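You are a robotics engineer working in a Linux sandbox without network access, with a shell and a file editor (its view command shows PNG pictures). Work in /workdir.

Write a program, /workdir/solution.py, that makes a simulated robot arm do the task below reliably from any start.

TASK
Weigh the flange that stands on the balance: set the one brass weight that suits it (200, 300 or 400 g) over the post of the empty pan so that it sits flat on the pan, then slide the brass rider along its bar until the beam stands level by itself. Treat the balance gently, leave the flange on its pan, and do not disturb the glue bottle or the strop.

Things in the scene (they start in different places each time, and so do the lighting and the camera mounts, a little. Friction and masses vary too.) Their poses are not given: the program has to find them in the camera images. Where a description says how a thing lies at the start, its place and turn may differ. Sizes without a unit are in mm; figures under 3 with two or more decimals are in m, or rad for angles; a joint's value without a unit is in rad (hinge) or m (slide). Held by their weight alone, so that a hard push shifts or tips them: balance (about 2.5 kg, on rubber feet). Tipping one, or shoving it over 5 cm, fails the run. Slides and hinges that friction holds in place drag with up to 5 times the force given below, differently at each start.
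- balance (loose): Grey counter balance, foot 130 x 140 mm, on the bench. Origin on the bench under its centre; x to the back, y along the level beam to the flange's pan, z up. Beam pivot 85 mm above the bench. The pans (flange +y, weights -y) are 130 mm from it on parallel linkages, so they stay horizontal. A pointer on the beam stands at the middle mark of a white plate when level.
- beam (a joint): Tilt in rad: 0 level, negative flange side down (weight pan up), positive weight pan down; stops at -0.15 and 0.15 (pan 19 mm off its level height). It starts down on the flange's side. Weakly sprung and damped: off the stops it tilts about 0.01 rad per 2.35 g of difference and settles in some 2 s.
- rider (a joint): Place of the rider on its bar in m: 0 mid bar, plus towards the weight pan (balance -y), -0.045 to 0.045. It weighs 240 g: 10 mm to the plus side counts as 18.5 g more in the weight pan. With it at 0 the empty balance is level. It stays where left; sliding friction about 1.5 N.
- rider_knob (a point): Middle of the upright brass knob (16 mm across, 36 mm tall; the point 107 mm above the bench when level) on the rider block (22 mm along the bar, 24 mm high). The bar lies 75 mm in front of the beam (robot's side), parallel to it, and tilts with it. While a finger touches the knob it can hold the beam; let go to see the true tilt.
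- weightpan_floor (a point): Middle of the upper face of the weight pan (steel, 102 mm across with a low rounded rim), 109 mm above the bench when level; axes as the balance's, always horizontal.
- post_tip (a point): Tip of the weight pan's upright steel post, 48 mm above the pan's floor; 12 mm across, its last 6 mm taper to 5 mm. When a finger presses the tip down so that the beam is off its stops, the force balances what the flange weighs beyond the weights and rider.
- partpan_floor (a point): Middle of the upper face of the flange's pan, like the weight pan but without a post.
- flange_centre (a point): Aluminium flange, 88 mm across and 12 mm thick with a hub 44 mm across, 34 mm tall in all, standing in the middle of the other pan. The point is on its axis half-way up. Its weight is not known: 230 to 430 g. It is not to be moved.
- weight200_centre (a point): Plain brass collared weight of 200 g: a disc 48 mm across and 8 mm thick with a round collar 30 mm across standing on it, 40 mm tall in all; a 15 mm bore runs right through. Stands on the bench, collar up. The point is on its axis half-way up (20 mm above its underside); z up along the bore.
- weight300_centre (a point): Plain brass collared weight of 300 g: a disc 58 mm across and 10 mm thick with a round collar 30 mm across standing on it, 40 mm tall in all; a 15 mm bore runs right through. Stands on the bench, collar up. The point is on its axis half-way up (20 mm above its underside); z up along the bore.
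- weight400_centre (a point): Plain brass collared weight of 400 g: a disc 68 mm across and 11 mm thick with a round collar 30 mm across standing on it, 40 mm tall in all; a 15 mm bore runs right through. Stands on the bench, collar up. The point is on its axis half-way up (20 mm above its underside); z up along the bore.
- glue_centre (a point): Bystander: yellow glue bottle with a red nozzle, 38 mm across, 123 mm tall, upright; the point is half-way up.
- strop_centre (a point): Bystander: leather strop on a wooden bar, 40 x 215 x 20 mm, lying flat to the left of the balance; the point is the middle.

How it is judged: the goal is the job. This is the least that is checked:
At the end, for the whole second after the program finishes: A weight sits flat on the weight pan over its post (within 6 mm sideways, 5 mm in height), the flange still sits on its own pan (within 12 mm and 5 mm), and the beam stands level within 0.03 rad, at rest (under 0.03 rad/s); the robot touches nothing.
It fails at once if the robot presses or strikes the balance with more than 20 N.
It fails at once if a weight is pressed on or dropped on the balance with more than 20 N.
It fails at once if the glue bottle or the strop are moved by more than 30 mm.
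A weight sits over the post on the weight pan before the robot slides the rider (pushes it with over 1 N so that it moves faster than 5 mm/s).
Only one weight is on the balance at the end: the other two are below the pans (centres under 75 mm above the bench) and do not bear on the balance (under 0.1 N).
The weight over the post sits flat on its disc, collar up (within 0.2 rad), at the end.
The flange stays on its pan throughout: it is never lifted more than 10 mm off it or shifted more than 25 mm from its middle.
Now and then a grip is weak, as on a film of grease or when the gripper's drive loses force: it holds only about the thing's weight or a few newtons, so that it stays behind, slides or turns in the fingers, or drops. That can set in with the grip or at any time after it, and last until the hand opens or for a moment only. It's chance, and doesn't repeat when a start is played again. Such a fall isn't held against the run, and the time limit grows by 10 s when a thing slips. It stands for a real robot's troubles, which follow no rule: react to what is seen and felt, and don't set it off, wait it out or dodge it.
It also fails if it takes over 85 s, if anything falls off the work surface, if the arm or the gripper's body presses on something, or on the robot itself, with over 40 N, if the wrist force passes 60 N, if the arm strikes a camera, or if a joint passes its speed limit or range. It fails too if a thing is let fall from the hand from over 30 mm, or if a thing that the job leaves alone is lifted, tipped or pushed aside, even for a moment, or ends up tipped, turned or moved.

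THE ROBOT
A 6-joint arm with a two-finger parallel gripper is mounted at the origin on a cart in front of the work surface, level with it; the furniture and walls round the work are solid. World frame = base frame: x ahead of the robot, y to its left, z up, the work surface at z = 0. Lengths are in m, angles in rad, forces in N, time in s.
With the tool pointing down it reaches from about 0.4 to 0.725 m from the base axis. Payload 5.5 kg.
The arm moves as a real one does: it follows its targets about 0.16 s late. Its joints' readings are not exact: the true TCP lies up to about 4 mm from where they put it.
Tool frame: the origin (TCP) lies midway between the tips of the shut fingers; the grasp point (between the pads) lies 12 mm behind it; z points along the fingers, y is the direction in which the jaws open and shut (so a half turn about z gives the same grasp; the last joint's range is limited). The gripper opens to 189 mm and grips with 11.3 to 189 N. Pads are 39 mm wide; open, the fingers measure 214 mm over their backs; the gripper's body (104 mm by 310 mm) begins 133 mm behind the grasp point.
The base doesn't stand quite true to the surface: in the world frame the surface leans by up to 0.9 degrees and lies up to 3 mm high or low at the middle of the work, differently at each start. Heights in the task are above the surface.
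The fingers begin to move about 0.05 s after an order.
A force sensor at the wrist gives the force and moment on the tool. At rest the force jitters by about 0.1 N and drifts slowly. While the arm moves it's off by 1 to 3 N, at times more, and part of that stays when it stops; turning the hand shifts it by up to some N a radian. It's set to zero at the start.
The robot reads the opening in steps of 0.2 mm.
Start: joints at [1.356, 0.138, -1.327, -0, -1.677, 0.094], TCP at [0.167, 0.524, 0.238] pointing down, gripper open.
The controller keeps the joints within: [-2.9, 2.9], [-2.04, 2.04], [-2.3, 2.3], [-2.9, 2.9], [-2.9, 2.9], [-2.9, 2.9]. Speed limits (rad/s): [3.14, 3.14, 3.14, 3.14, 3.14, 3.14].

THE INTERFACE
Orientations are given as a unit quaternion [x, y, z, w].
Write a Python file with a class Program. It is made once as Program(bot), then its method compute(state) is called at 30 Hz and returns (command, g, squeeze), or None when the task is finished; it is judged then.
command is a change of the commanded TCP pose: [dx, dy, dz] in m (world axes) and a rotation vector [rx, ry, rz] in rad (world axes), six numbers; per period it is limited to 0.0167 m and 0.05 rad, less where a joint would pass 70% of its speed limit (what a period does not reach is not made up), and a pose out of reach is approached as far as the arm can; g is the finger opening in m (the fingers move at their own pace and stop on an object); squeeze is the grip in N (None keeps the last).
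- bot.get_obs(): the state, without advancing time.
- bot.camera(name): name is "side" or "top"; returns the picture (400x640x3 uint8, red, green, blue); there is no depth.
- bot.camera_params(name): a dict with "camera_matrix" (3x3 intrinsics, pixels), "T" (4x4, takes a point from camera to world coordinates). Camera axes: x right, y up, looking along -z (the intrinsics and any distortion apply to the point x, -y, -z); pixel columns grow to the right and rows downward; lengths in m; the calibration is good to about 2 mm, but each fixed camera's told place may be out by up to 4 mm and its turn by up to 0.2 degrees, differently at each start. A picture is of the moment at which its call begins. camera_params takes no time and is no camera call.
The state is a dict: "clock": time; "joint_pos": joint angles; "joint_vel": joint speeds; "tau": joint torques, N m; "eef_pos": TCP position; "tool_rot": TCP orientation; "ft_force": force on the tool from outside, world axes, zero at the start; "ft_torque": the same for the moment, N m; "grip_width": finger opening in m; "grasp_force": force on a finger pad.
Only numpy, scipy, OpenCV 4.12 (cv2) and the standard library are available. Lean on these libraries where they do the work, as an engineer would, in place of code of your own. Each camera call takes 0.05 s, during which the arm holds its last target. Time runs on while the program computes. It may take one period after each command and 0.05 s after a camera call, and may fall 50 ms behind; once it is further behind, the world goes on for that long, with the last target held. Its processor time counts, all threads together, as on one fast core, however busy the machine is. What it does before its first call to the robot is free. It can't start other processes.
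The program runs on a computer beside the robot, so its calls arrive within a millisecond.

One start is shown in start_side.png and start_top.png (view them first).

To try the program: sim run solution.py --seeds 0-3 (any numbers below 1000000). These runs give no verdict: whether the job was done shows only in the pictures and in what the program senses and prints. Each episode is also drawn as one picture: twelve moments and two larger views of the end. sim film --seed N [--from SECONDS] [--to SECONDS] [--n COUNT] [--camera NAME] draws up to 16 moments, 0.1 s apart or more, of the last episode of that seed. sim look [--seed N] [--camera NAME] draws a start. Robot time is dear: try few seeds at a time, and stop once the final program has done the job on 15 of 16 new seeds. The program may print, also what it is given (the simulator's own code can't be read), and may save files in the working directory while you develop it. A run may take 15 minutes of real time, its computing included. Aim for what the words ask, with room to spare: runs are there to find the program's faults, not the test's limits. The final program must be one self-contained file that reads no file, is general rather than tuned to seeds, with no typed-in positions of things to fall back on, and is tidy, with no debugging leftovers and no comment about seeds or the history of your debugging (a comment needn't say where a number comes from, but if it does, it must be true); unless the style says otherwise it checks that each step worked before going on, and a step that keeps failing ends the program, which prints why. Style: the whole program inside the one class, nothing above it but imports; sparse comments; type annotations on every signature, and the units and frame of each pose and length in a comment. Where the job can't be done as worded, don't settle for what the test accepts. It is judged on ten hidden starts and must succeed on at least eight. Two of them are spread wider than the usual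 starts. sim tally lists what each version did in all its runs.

View /workdir/start_side.png

View /workdir/start_top.png

```bash
cd /workdir; ls -la; sim --help; sim run --help; sim look --help; sim film --help; nproc; python3 -c "import numpy,scipy,cv2;print(numpy.__version__,scipy.__version__,cv2.__version__)"
```

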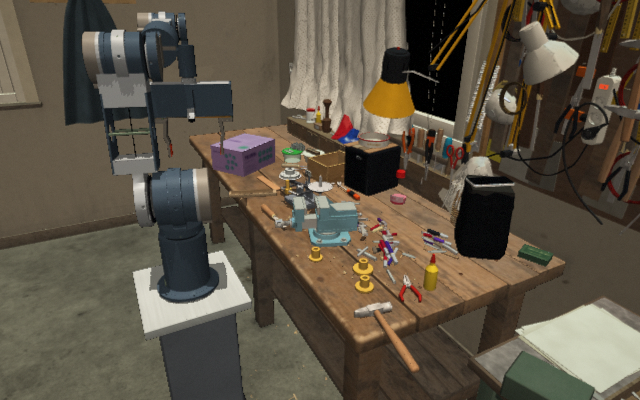

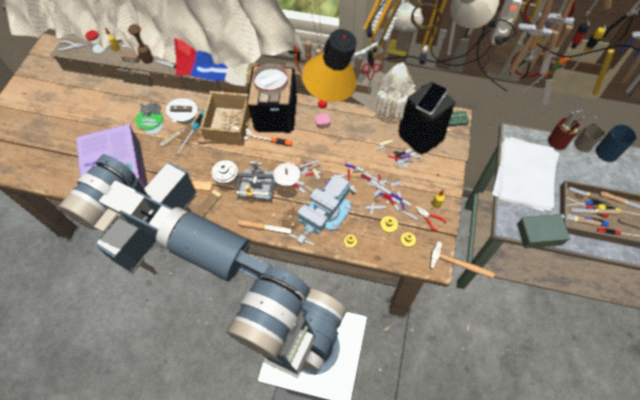

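```text
total 832
drwxr-xr-x  3 agent agent   4096 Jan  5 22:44 .
drwxr-xr-x 23 root  root    4096 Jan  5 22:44 ..
drwxr-xr-x  2 agent agent   4096 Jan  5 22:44 pics
-rw-r--r--  1 agent agent 407173 Jan  1  1970 start_side.png
-rw-r--r--  1 agent agent 426805 Jan  1  1970 start_top.png
usage: sim [-h] {run,look,film,tally} ...

positional arguments:
  {run,look,film,tally}

options:
  -h, --help            show this help message and exit
usage: sim run [-h] [--seeds SEEDS] [--film] program

positional arguments:
  program

options:
  -h, --help     show this help message and exit
  --seeds SEEDS
  --film
usage: sim look [-h] [--seed SEED] [--camera CAMERA]

options:
  -h, --help       show this help message and exit
  --seed SEED
  --camera CAMERA
usage: sim film [-h] [--seed SEED] [--from START] [--to STOP] [--n N]
                [--camera CAMERA]

options:
  -h, --help       show this help message and exit
  --seed SEED
  --from START
  --to STOP
  --n N
  --camera CAMERA
4
2.3.5 1.16.1 4.12.0
```

```bash
cd /workdir; ls -la . pics; sim tally; for s in 0 1 2; do sim look --seed $s; done; ls pics
```

```text
.:
total 832
drwxr-xr-x  3 agent agent   4096 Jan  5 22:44 .
drwxr-xr-x 23 root  root    4096 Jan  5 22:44 ..
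drwxr-xr-x  2 agent agent   4096 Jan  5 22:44 pics
-rw-r--r--  1 agent agent 407173 Jan  1  1970 start_side.png
-rw-r--r--  1 agent agent 426805 Jan  1  1970 start_top.png

pics:
total 8
drwxr-xr-x 2 agent agent 4096 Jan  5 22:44 .
drwxr-xr-x 3 agent agent 4096 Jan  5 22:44 ..
no runs yet
picture: /workdir/pics/look_1.png
picture: /workdir/pics/look_2.png
picture: /workdir/pics/look_3.png
look_1.png
look_2.png
look_3.png
```

View /workdir/pics/look_1.png

```bash
cd /workdir; mkdir -p d; cat > cap.py <<'E'
import numpy as np, pickle, time, os
class Program:
    def __init__(s,bot): s.bot=bot
    def compute(s,st):
        b=s.bot
        d={n:([b.camera(n) for _ in range(4)],b.camera_params(n)) for n in('top','side')}
        d['st']=st
        k=len([f for f in os.listdir('d') if f.startswith('cap')])
        pickle.dump(d,open(f'd/cap{k}.pkl','wb'))
        print(k,st,d['top'][1],d['side'][1])
        return None
E
sim run cap.py --seeds 0; ls d pics; file pics/*
```

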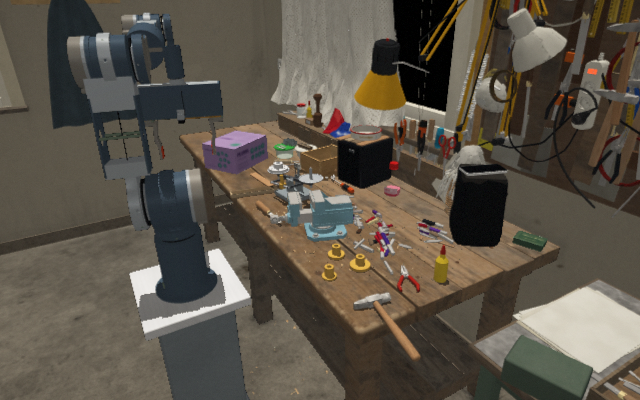

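```text
seed 0: ran (1.7 s)
  peaks (forces smoothed over 0.04 s; joint_speed as a share of its limit): {'wrist_N': 0.03, 'joint_speed': 0.0}
  printed:
    0 {'clock': 0.0, 'joint_pos': array([ 1.35559767e+00,  1.37980228e-01, -1.32780223e+00,  1.12944123e-04,
           -1.67669745e+00,  9.35926941e-02]), 'joint_vel': array([ 0.00088612, -0.00062678, -0.0022361 , -0.00076971, -0.00160644,
           -0.00024358]), 'tau': array([-5.67526426e-02, -7.09171327e+01,  4.96987397e+01, -2.63723461e+00,
           -5.62077602e-02,  3.68222920e-03]), 'eef_pos': array([0.16703742, 0.52382349, 0.23803516]), 'tool_rot': array([ 8.07432905e-01,  5.89959240e-01, -3.69399382e-04,  2.52002741e-04]), 'ft_force': array([0., 0., 0.]), 'ft_torque': array([-2.97137958e-05, -4.18082600e-04,  2.52902513e-04]), 'grasp_force': 0.0, 'grip_width': 0.18853} {'camera_matrix': array([[474.01833437,   0.        , 322.98824116],
           [  0.        , 474.01833437, 194.35053086],
           [  0.        ,   0.        ,   1.        ]]), 'T': array([[ 0.24487982,  0.85593008, -0.4554312 , -0.27060449],
           [-0.96953873,  0.21359137, -0.11988901, -0.10190184],
           [-0.00534043,  0.47091658,  0.88216158,  1.70468244],
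           [ 0.        ,  0.        ,  0.        ,  1.        ]])} {'camera_matrix': array([[418.59088467,   0.        , 320.72159586],
           [  0.        , 418.59088467, 198.2709447 ],
           [  0.        ,   0.        ,   1.        ]]), 'T': array([[ 0.87166822,  0.22313311, -0.43635552, -0.14618433],
           [-0.48948282,  0.35181992, -0.79789054, -1.14373258],
           [-0.02451723,  0.90908435,  0.41589006,  0.77103785],
           [ 0.        ,  0.        ,  0.        ,  1.        ]])}
1 run
d:
cap0.pkl

pics:
look_1.png
look_2.png
look_3.png
bash: file: command not found
```

```bash
cd /workdir; sim run cap.py --seeds 1 >/dev/null;  for s in 2 3 4 5 6 7; do sim run cap.py --seeds $s >/dev/null; done; ls d
cat > v.py <<'E'
import numpy as np,pickle,cv2
def load(k): return pickle.load(open(f'd/cap{k}.pkl','rb'))
def proj(c,P):
    T=c['T'];q=(np.asarray(P,float)-T[:3,3])@T[:3,:3]*[1,-1,-1];u=q@c['camera_matrix'].T;return u[...,:2]/u[...,2:]
def crop(im,c,P,w,h,z):
    u=proj(c,P).round().astype(int);return cv2.resize(im[u[1]-h:u[1]+h,u[0]-w:u[0]+w],None,fx=z,fy=z,interpolation=cv2.INTER_CUBIC)
def save(n,im): cv2.imwrite(n,np.clip(im,0,255).astype(np.uint8)[...,::-1])
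if __name__=='__main__':
    R=[]
    for k in range(8):
        d=load(k);im=np.mean(d['top'][0],0).astype(np.float32);c=d['top'][1]
        print(k,np.std(np.array(d['top'][0],float),0).mean(),c['T'][:3,3],d['side'][1]['T'][:3,3],c['camera_matrix'][0,0],list(c))
        X,Y=np.meshgrid(np.arange(.9,.25,-.0015),np.arange(.6,-.6,-.0015),indexing='ij')
        u=proj(c,np.stack([X,Y,0*X],-1)).astype(np.float32)
        o=cv2.remap(im,u[...,0],u[...,1],cv2.INTER_CUBIC)
        for x in np.arange(.3,.9,.1):
            for y in np.arange(-.5,.6,.1): cv2.circle(o,(int((.6-y)/.0015),int((.9-x)/.0015)),2,(0,255,0) if abs(y)>.01 else (255,0,0),-1)
        R.append(o)
    save('pics/a.png',np.vstack([np.hstack(R[i:i+2]) for i in range(0,8,2)]))
E
python3 v.py
```

View /workdir/pics/a.png

```text
cap0.pkl
cap1.pkl
cap2.pkl
cap3.pkl
cap4.pkl
cap5.pkl
cap6.pkl
cap7.pkl
0 1.4507842216484192 [-0.27060449 -0.10190184  1.70468244] [-0.14618433 -1.14373258  0.77103785] 474.0183343710273 ['camera_matrix', 'T']
1 1.4688822904190726 [-0.24761418 -0.09770876  1.7103786 ] [-0.11883996 -1.13139073  0.8105296 ] 474.0183343710273 ['camera_matrix', 'T']
2 1.478275112140615 [-0.2888328  -0.12362729  1.72217094] [-0.1264141  -1.14654355  0.78096107] 474.0183343710273 ['camera_matrix', 'T']
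3 1.464666692383473 [-0.29433554 -0.11363533  1.70708718] [-0.15838652 -1.14507013  0.77462684] 474.0183343710273 ['camera_matrix', 'T']
4 1.4827049656896585 [-0.25201546 -0.09610755  1.70847221] [-0.13261563 -1.12795435  0.81411998] 474.0183343710273 ['camera_matrix', 'T']
5 1.5295299189439064 [-0.29274465 -0.12230977  1.72406872] [-0.11658831 -1.15207492  0.76950142] 474.0183343710273 ['camera_matrix', 'T']
6 1.4489741587737759 [-0.26604543 -0.12380703  1.73735038] [-0.13410735 -1.14628999  0.80751141] 474.0183343710273 ['camera_matrix', 'T']
7 1.526784122635074 [-0.27887624 -0.1097516   1.69004957] [-0.14945823 -1.16667092  0.75284816] 474.0183343710273 ['camera_matrix', 'T']
```

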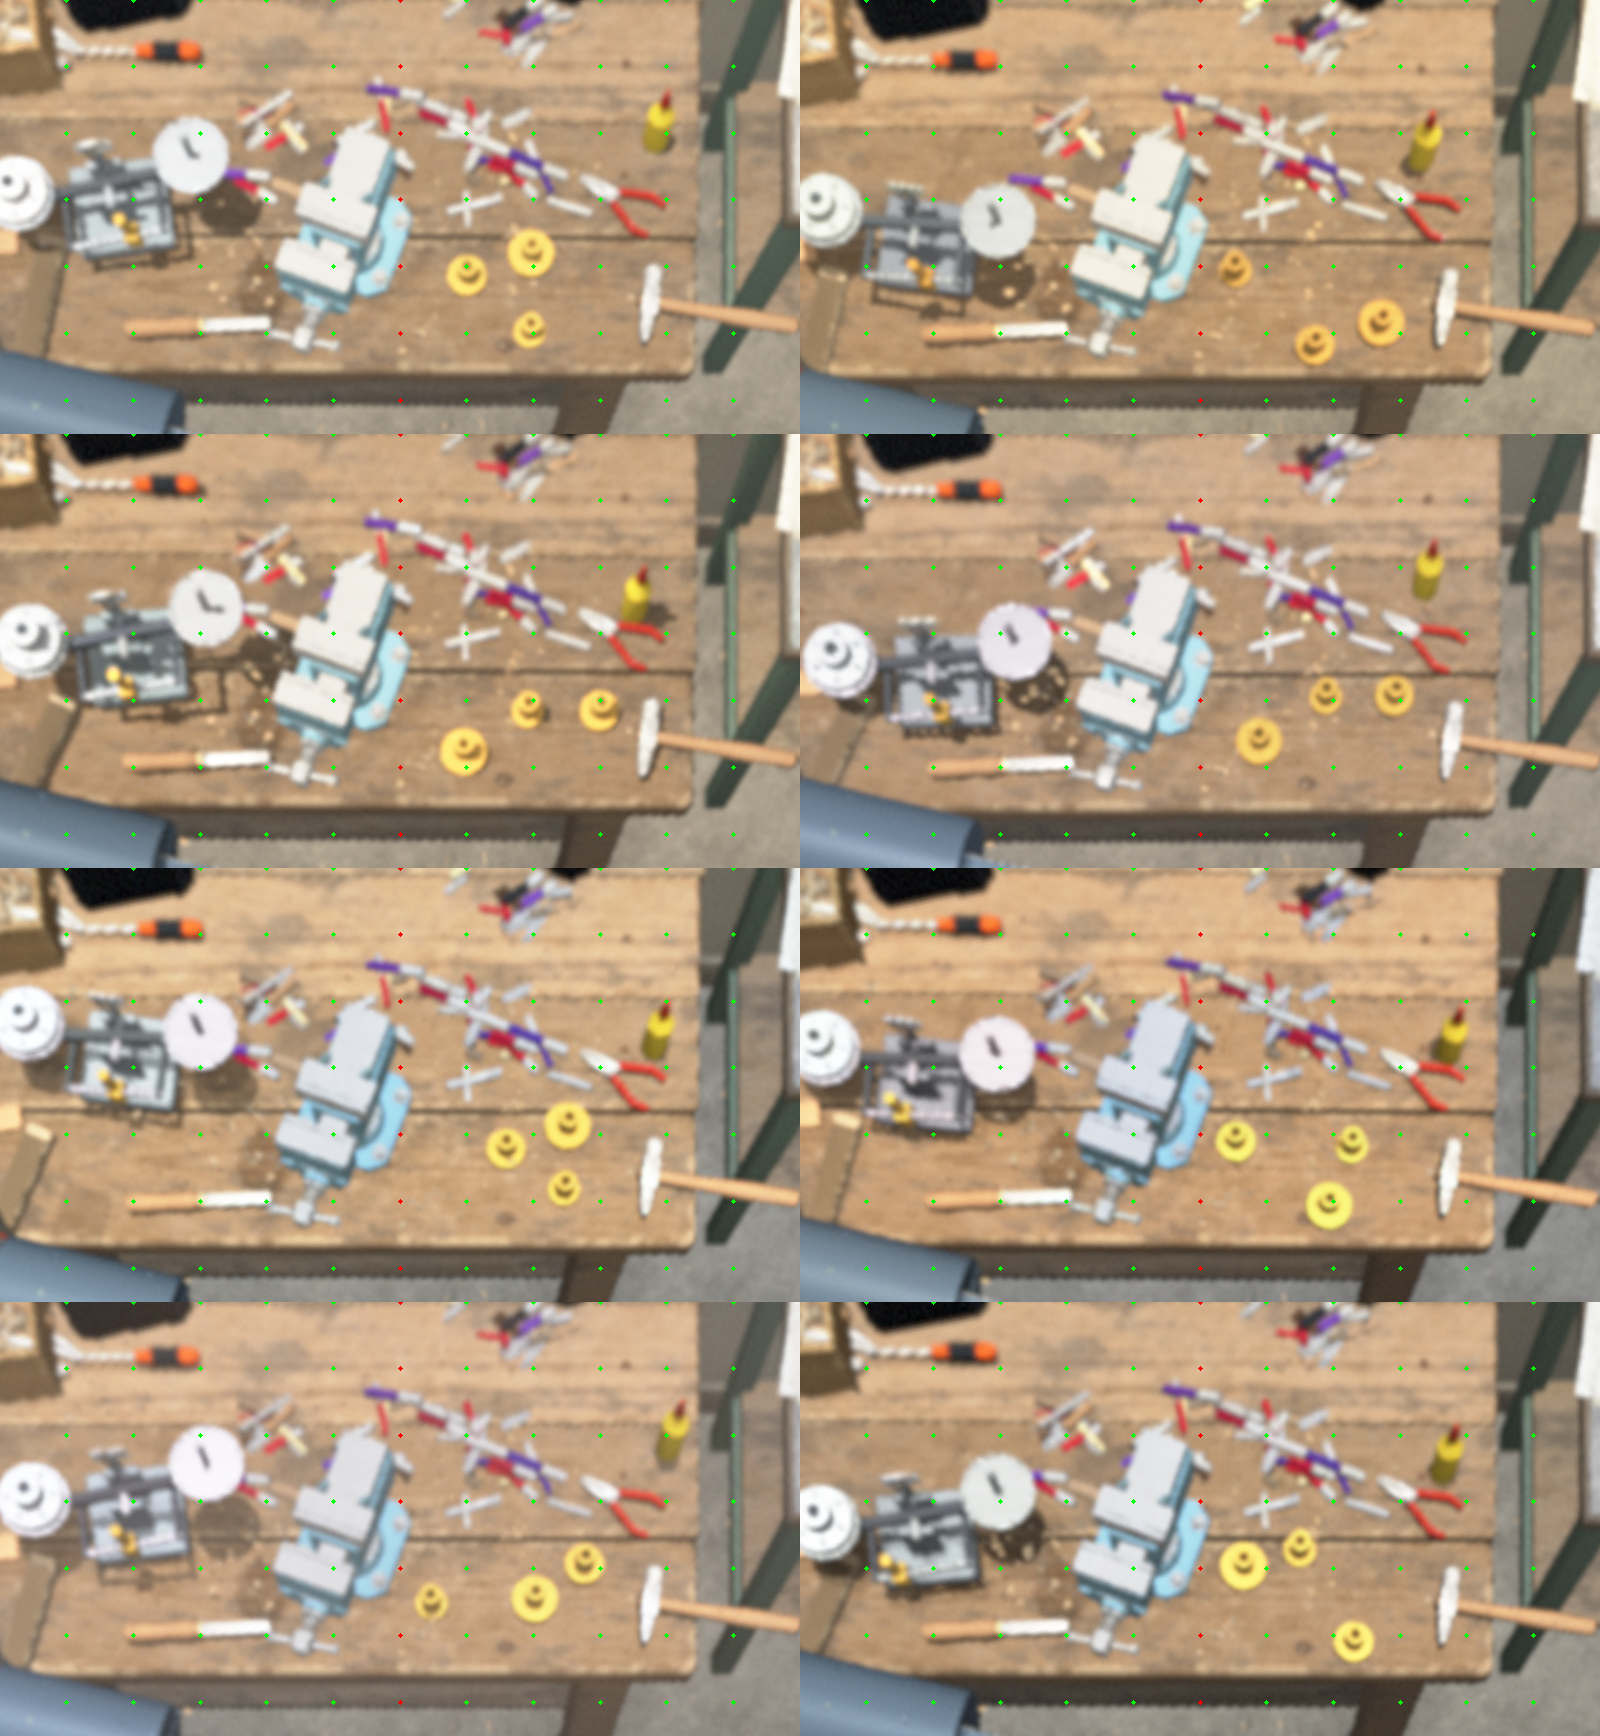

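```bash
cd /workdir; cat > v2.py <<'E'
from v import *
R=[]
for k in range(4):
    d=load(k);r=[]
    for n,P in(('top',[.55,.39,.08]),('side',[.55,.39,.08]),('side',[.47,-.15,.02])):
        im=np.mean(d[n][0],0).astype(np.float32);c=d[n][1]
        r.append(crop(im,c,P,54,36,6))
    R.append(np.hstack(r))
save('pics/a.png',np.vstack(R))
E
python3 v2.py
```

View /workdir/pics/a.png

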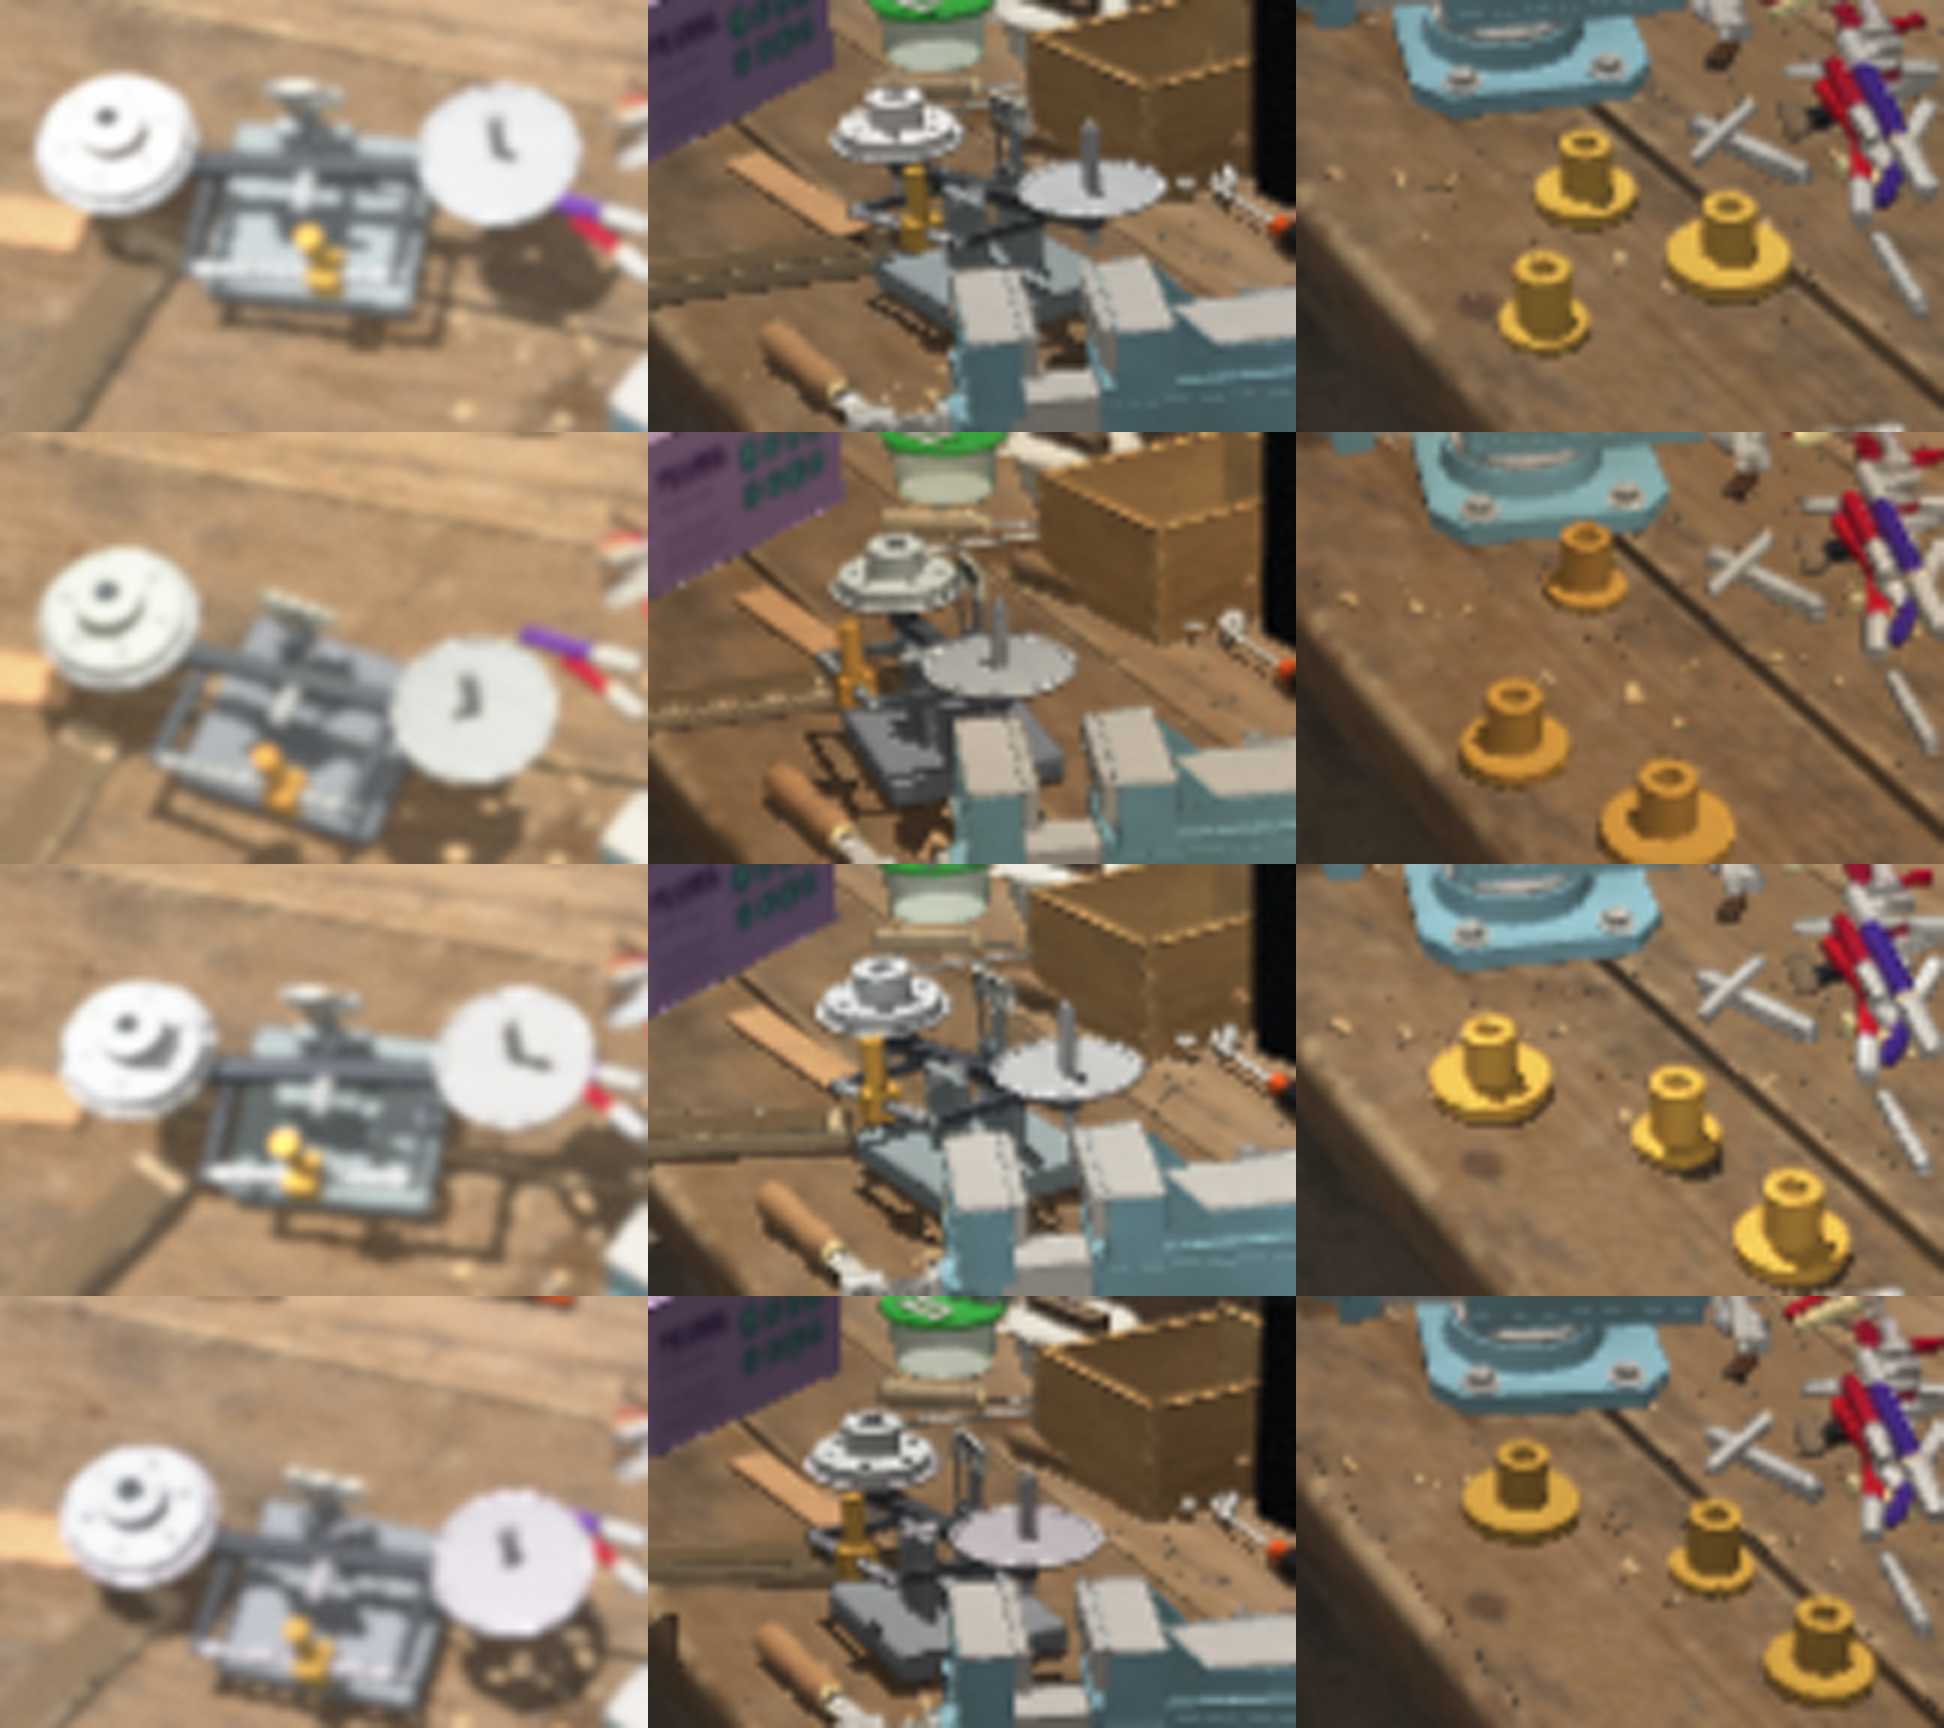

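```bash
cd /workdir; cat > v3.py <<'E'
from v import *
R=[]
for k in (0,1,3,5):
    d=load(k);r=[]
    for n in('top','side'):
        im=np.mean(d[n][0],0).astype(np.float32)[140:300,200:470]
        Rr,G,B=im.transpose(2,0,1)
        br=(np.minimum(Rr,G)-B)/(G+15)
        wh=im.min(2)
        r+= [np.dstack([br*330]*3),np.dstack([wh]*3)]
    R.append(np.hstack(r))
save('pics/a.png',cv2.resize(np.vstack(R),None,fx=1.8,fy=1.8))
d=load(0)
save('pics/b.png',np.vstack([cv2.resize(d[n][0][0][20:290,180:500],None,fx=3,fy=3,interpolation=cv2.INTER_CUBIC) for n in('top','side')]))
E
python3 v3.py
```

View /workdir/pics/a.png

View /workdir/pics/b.png

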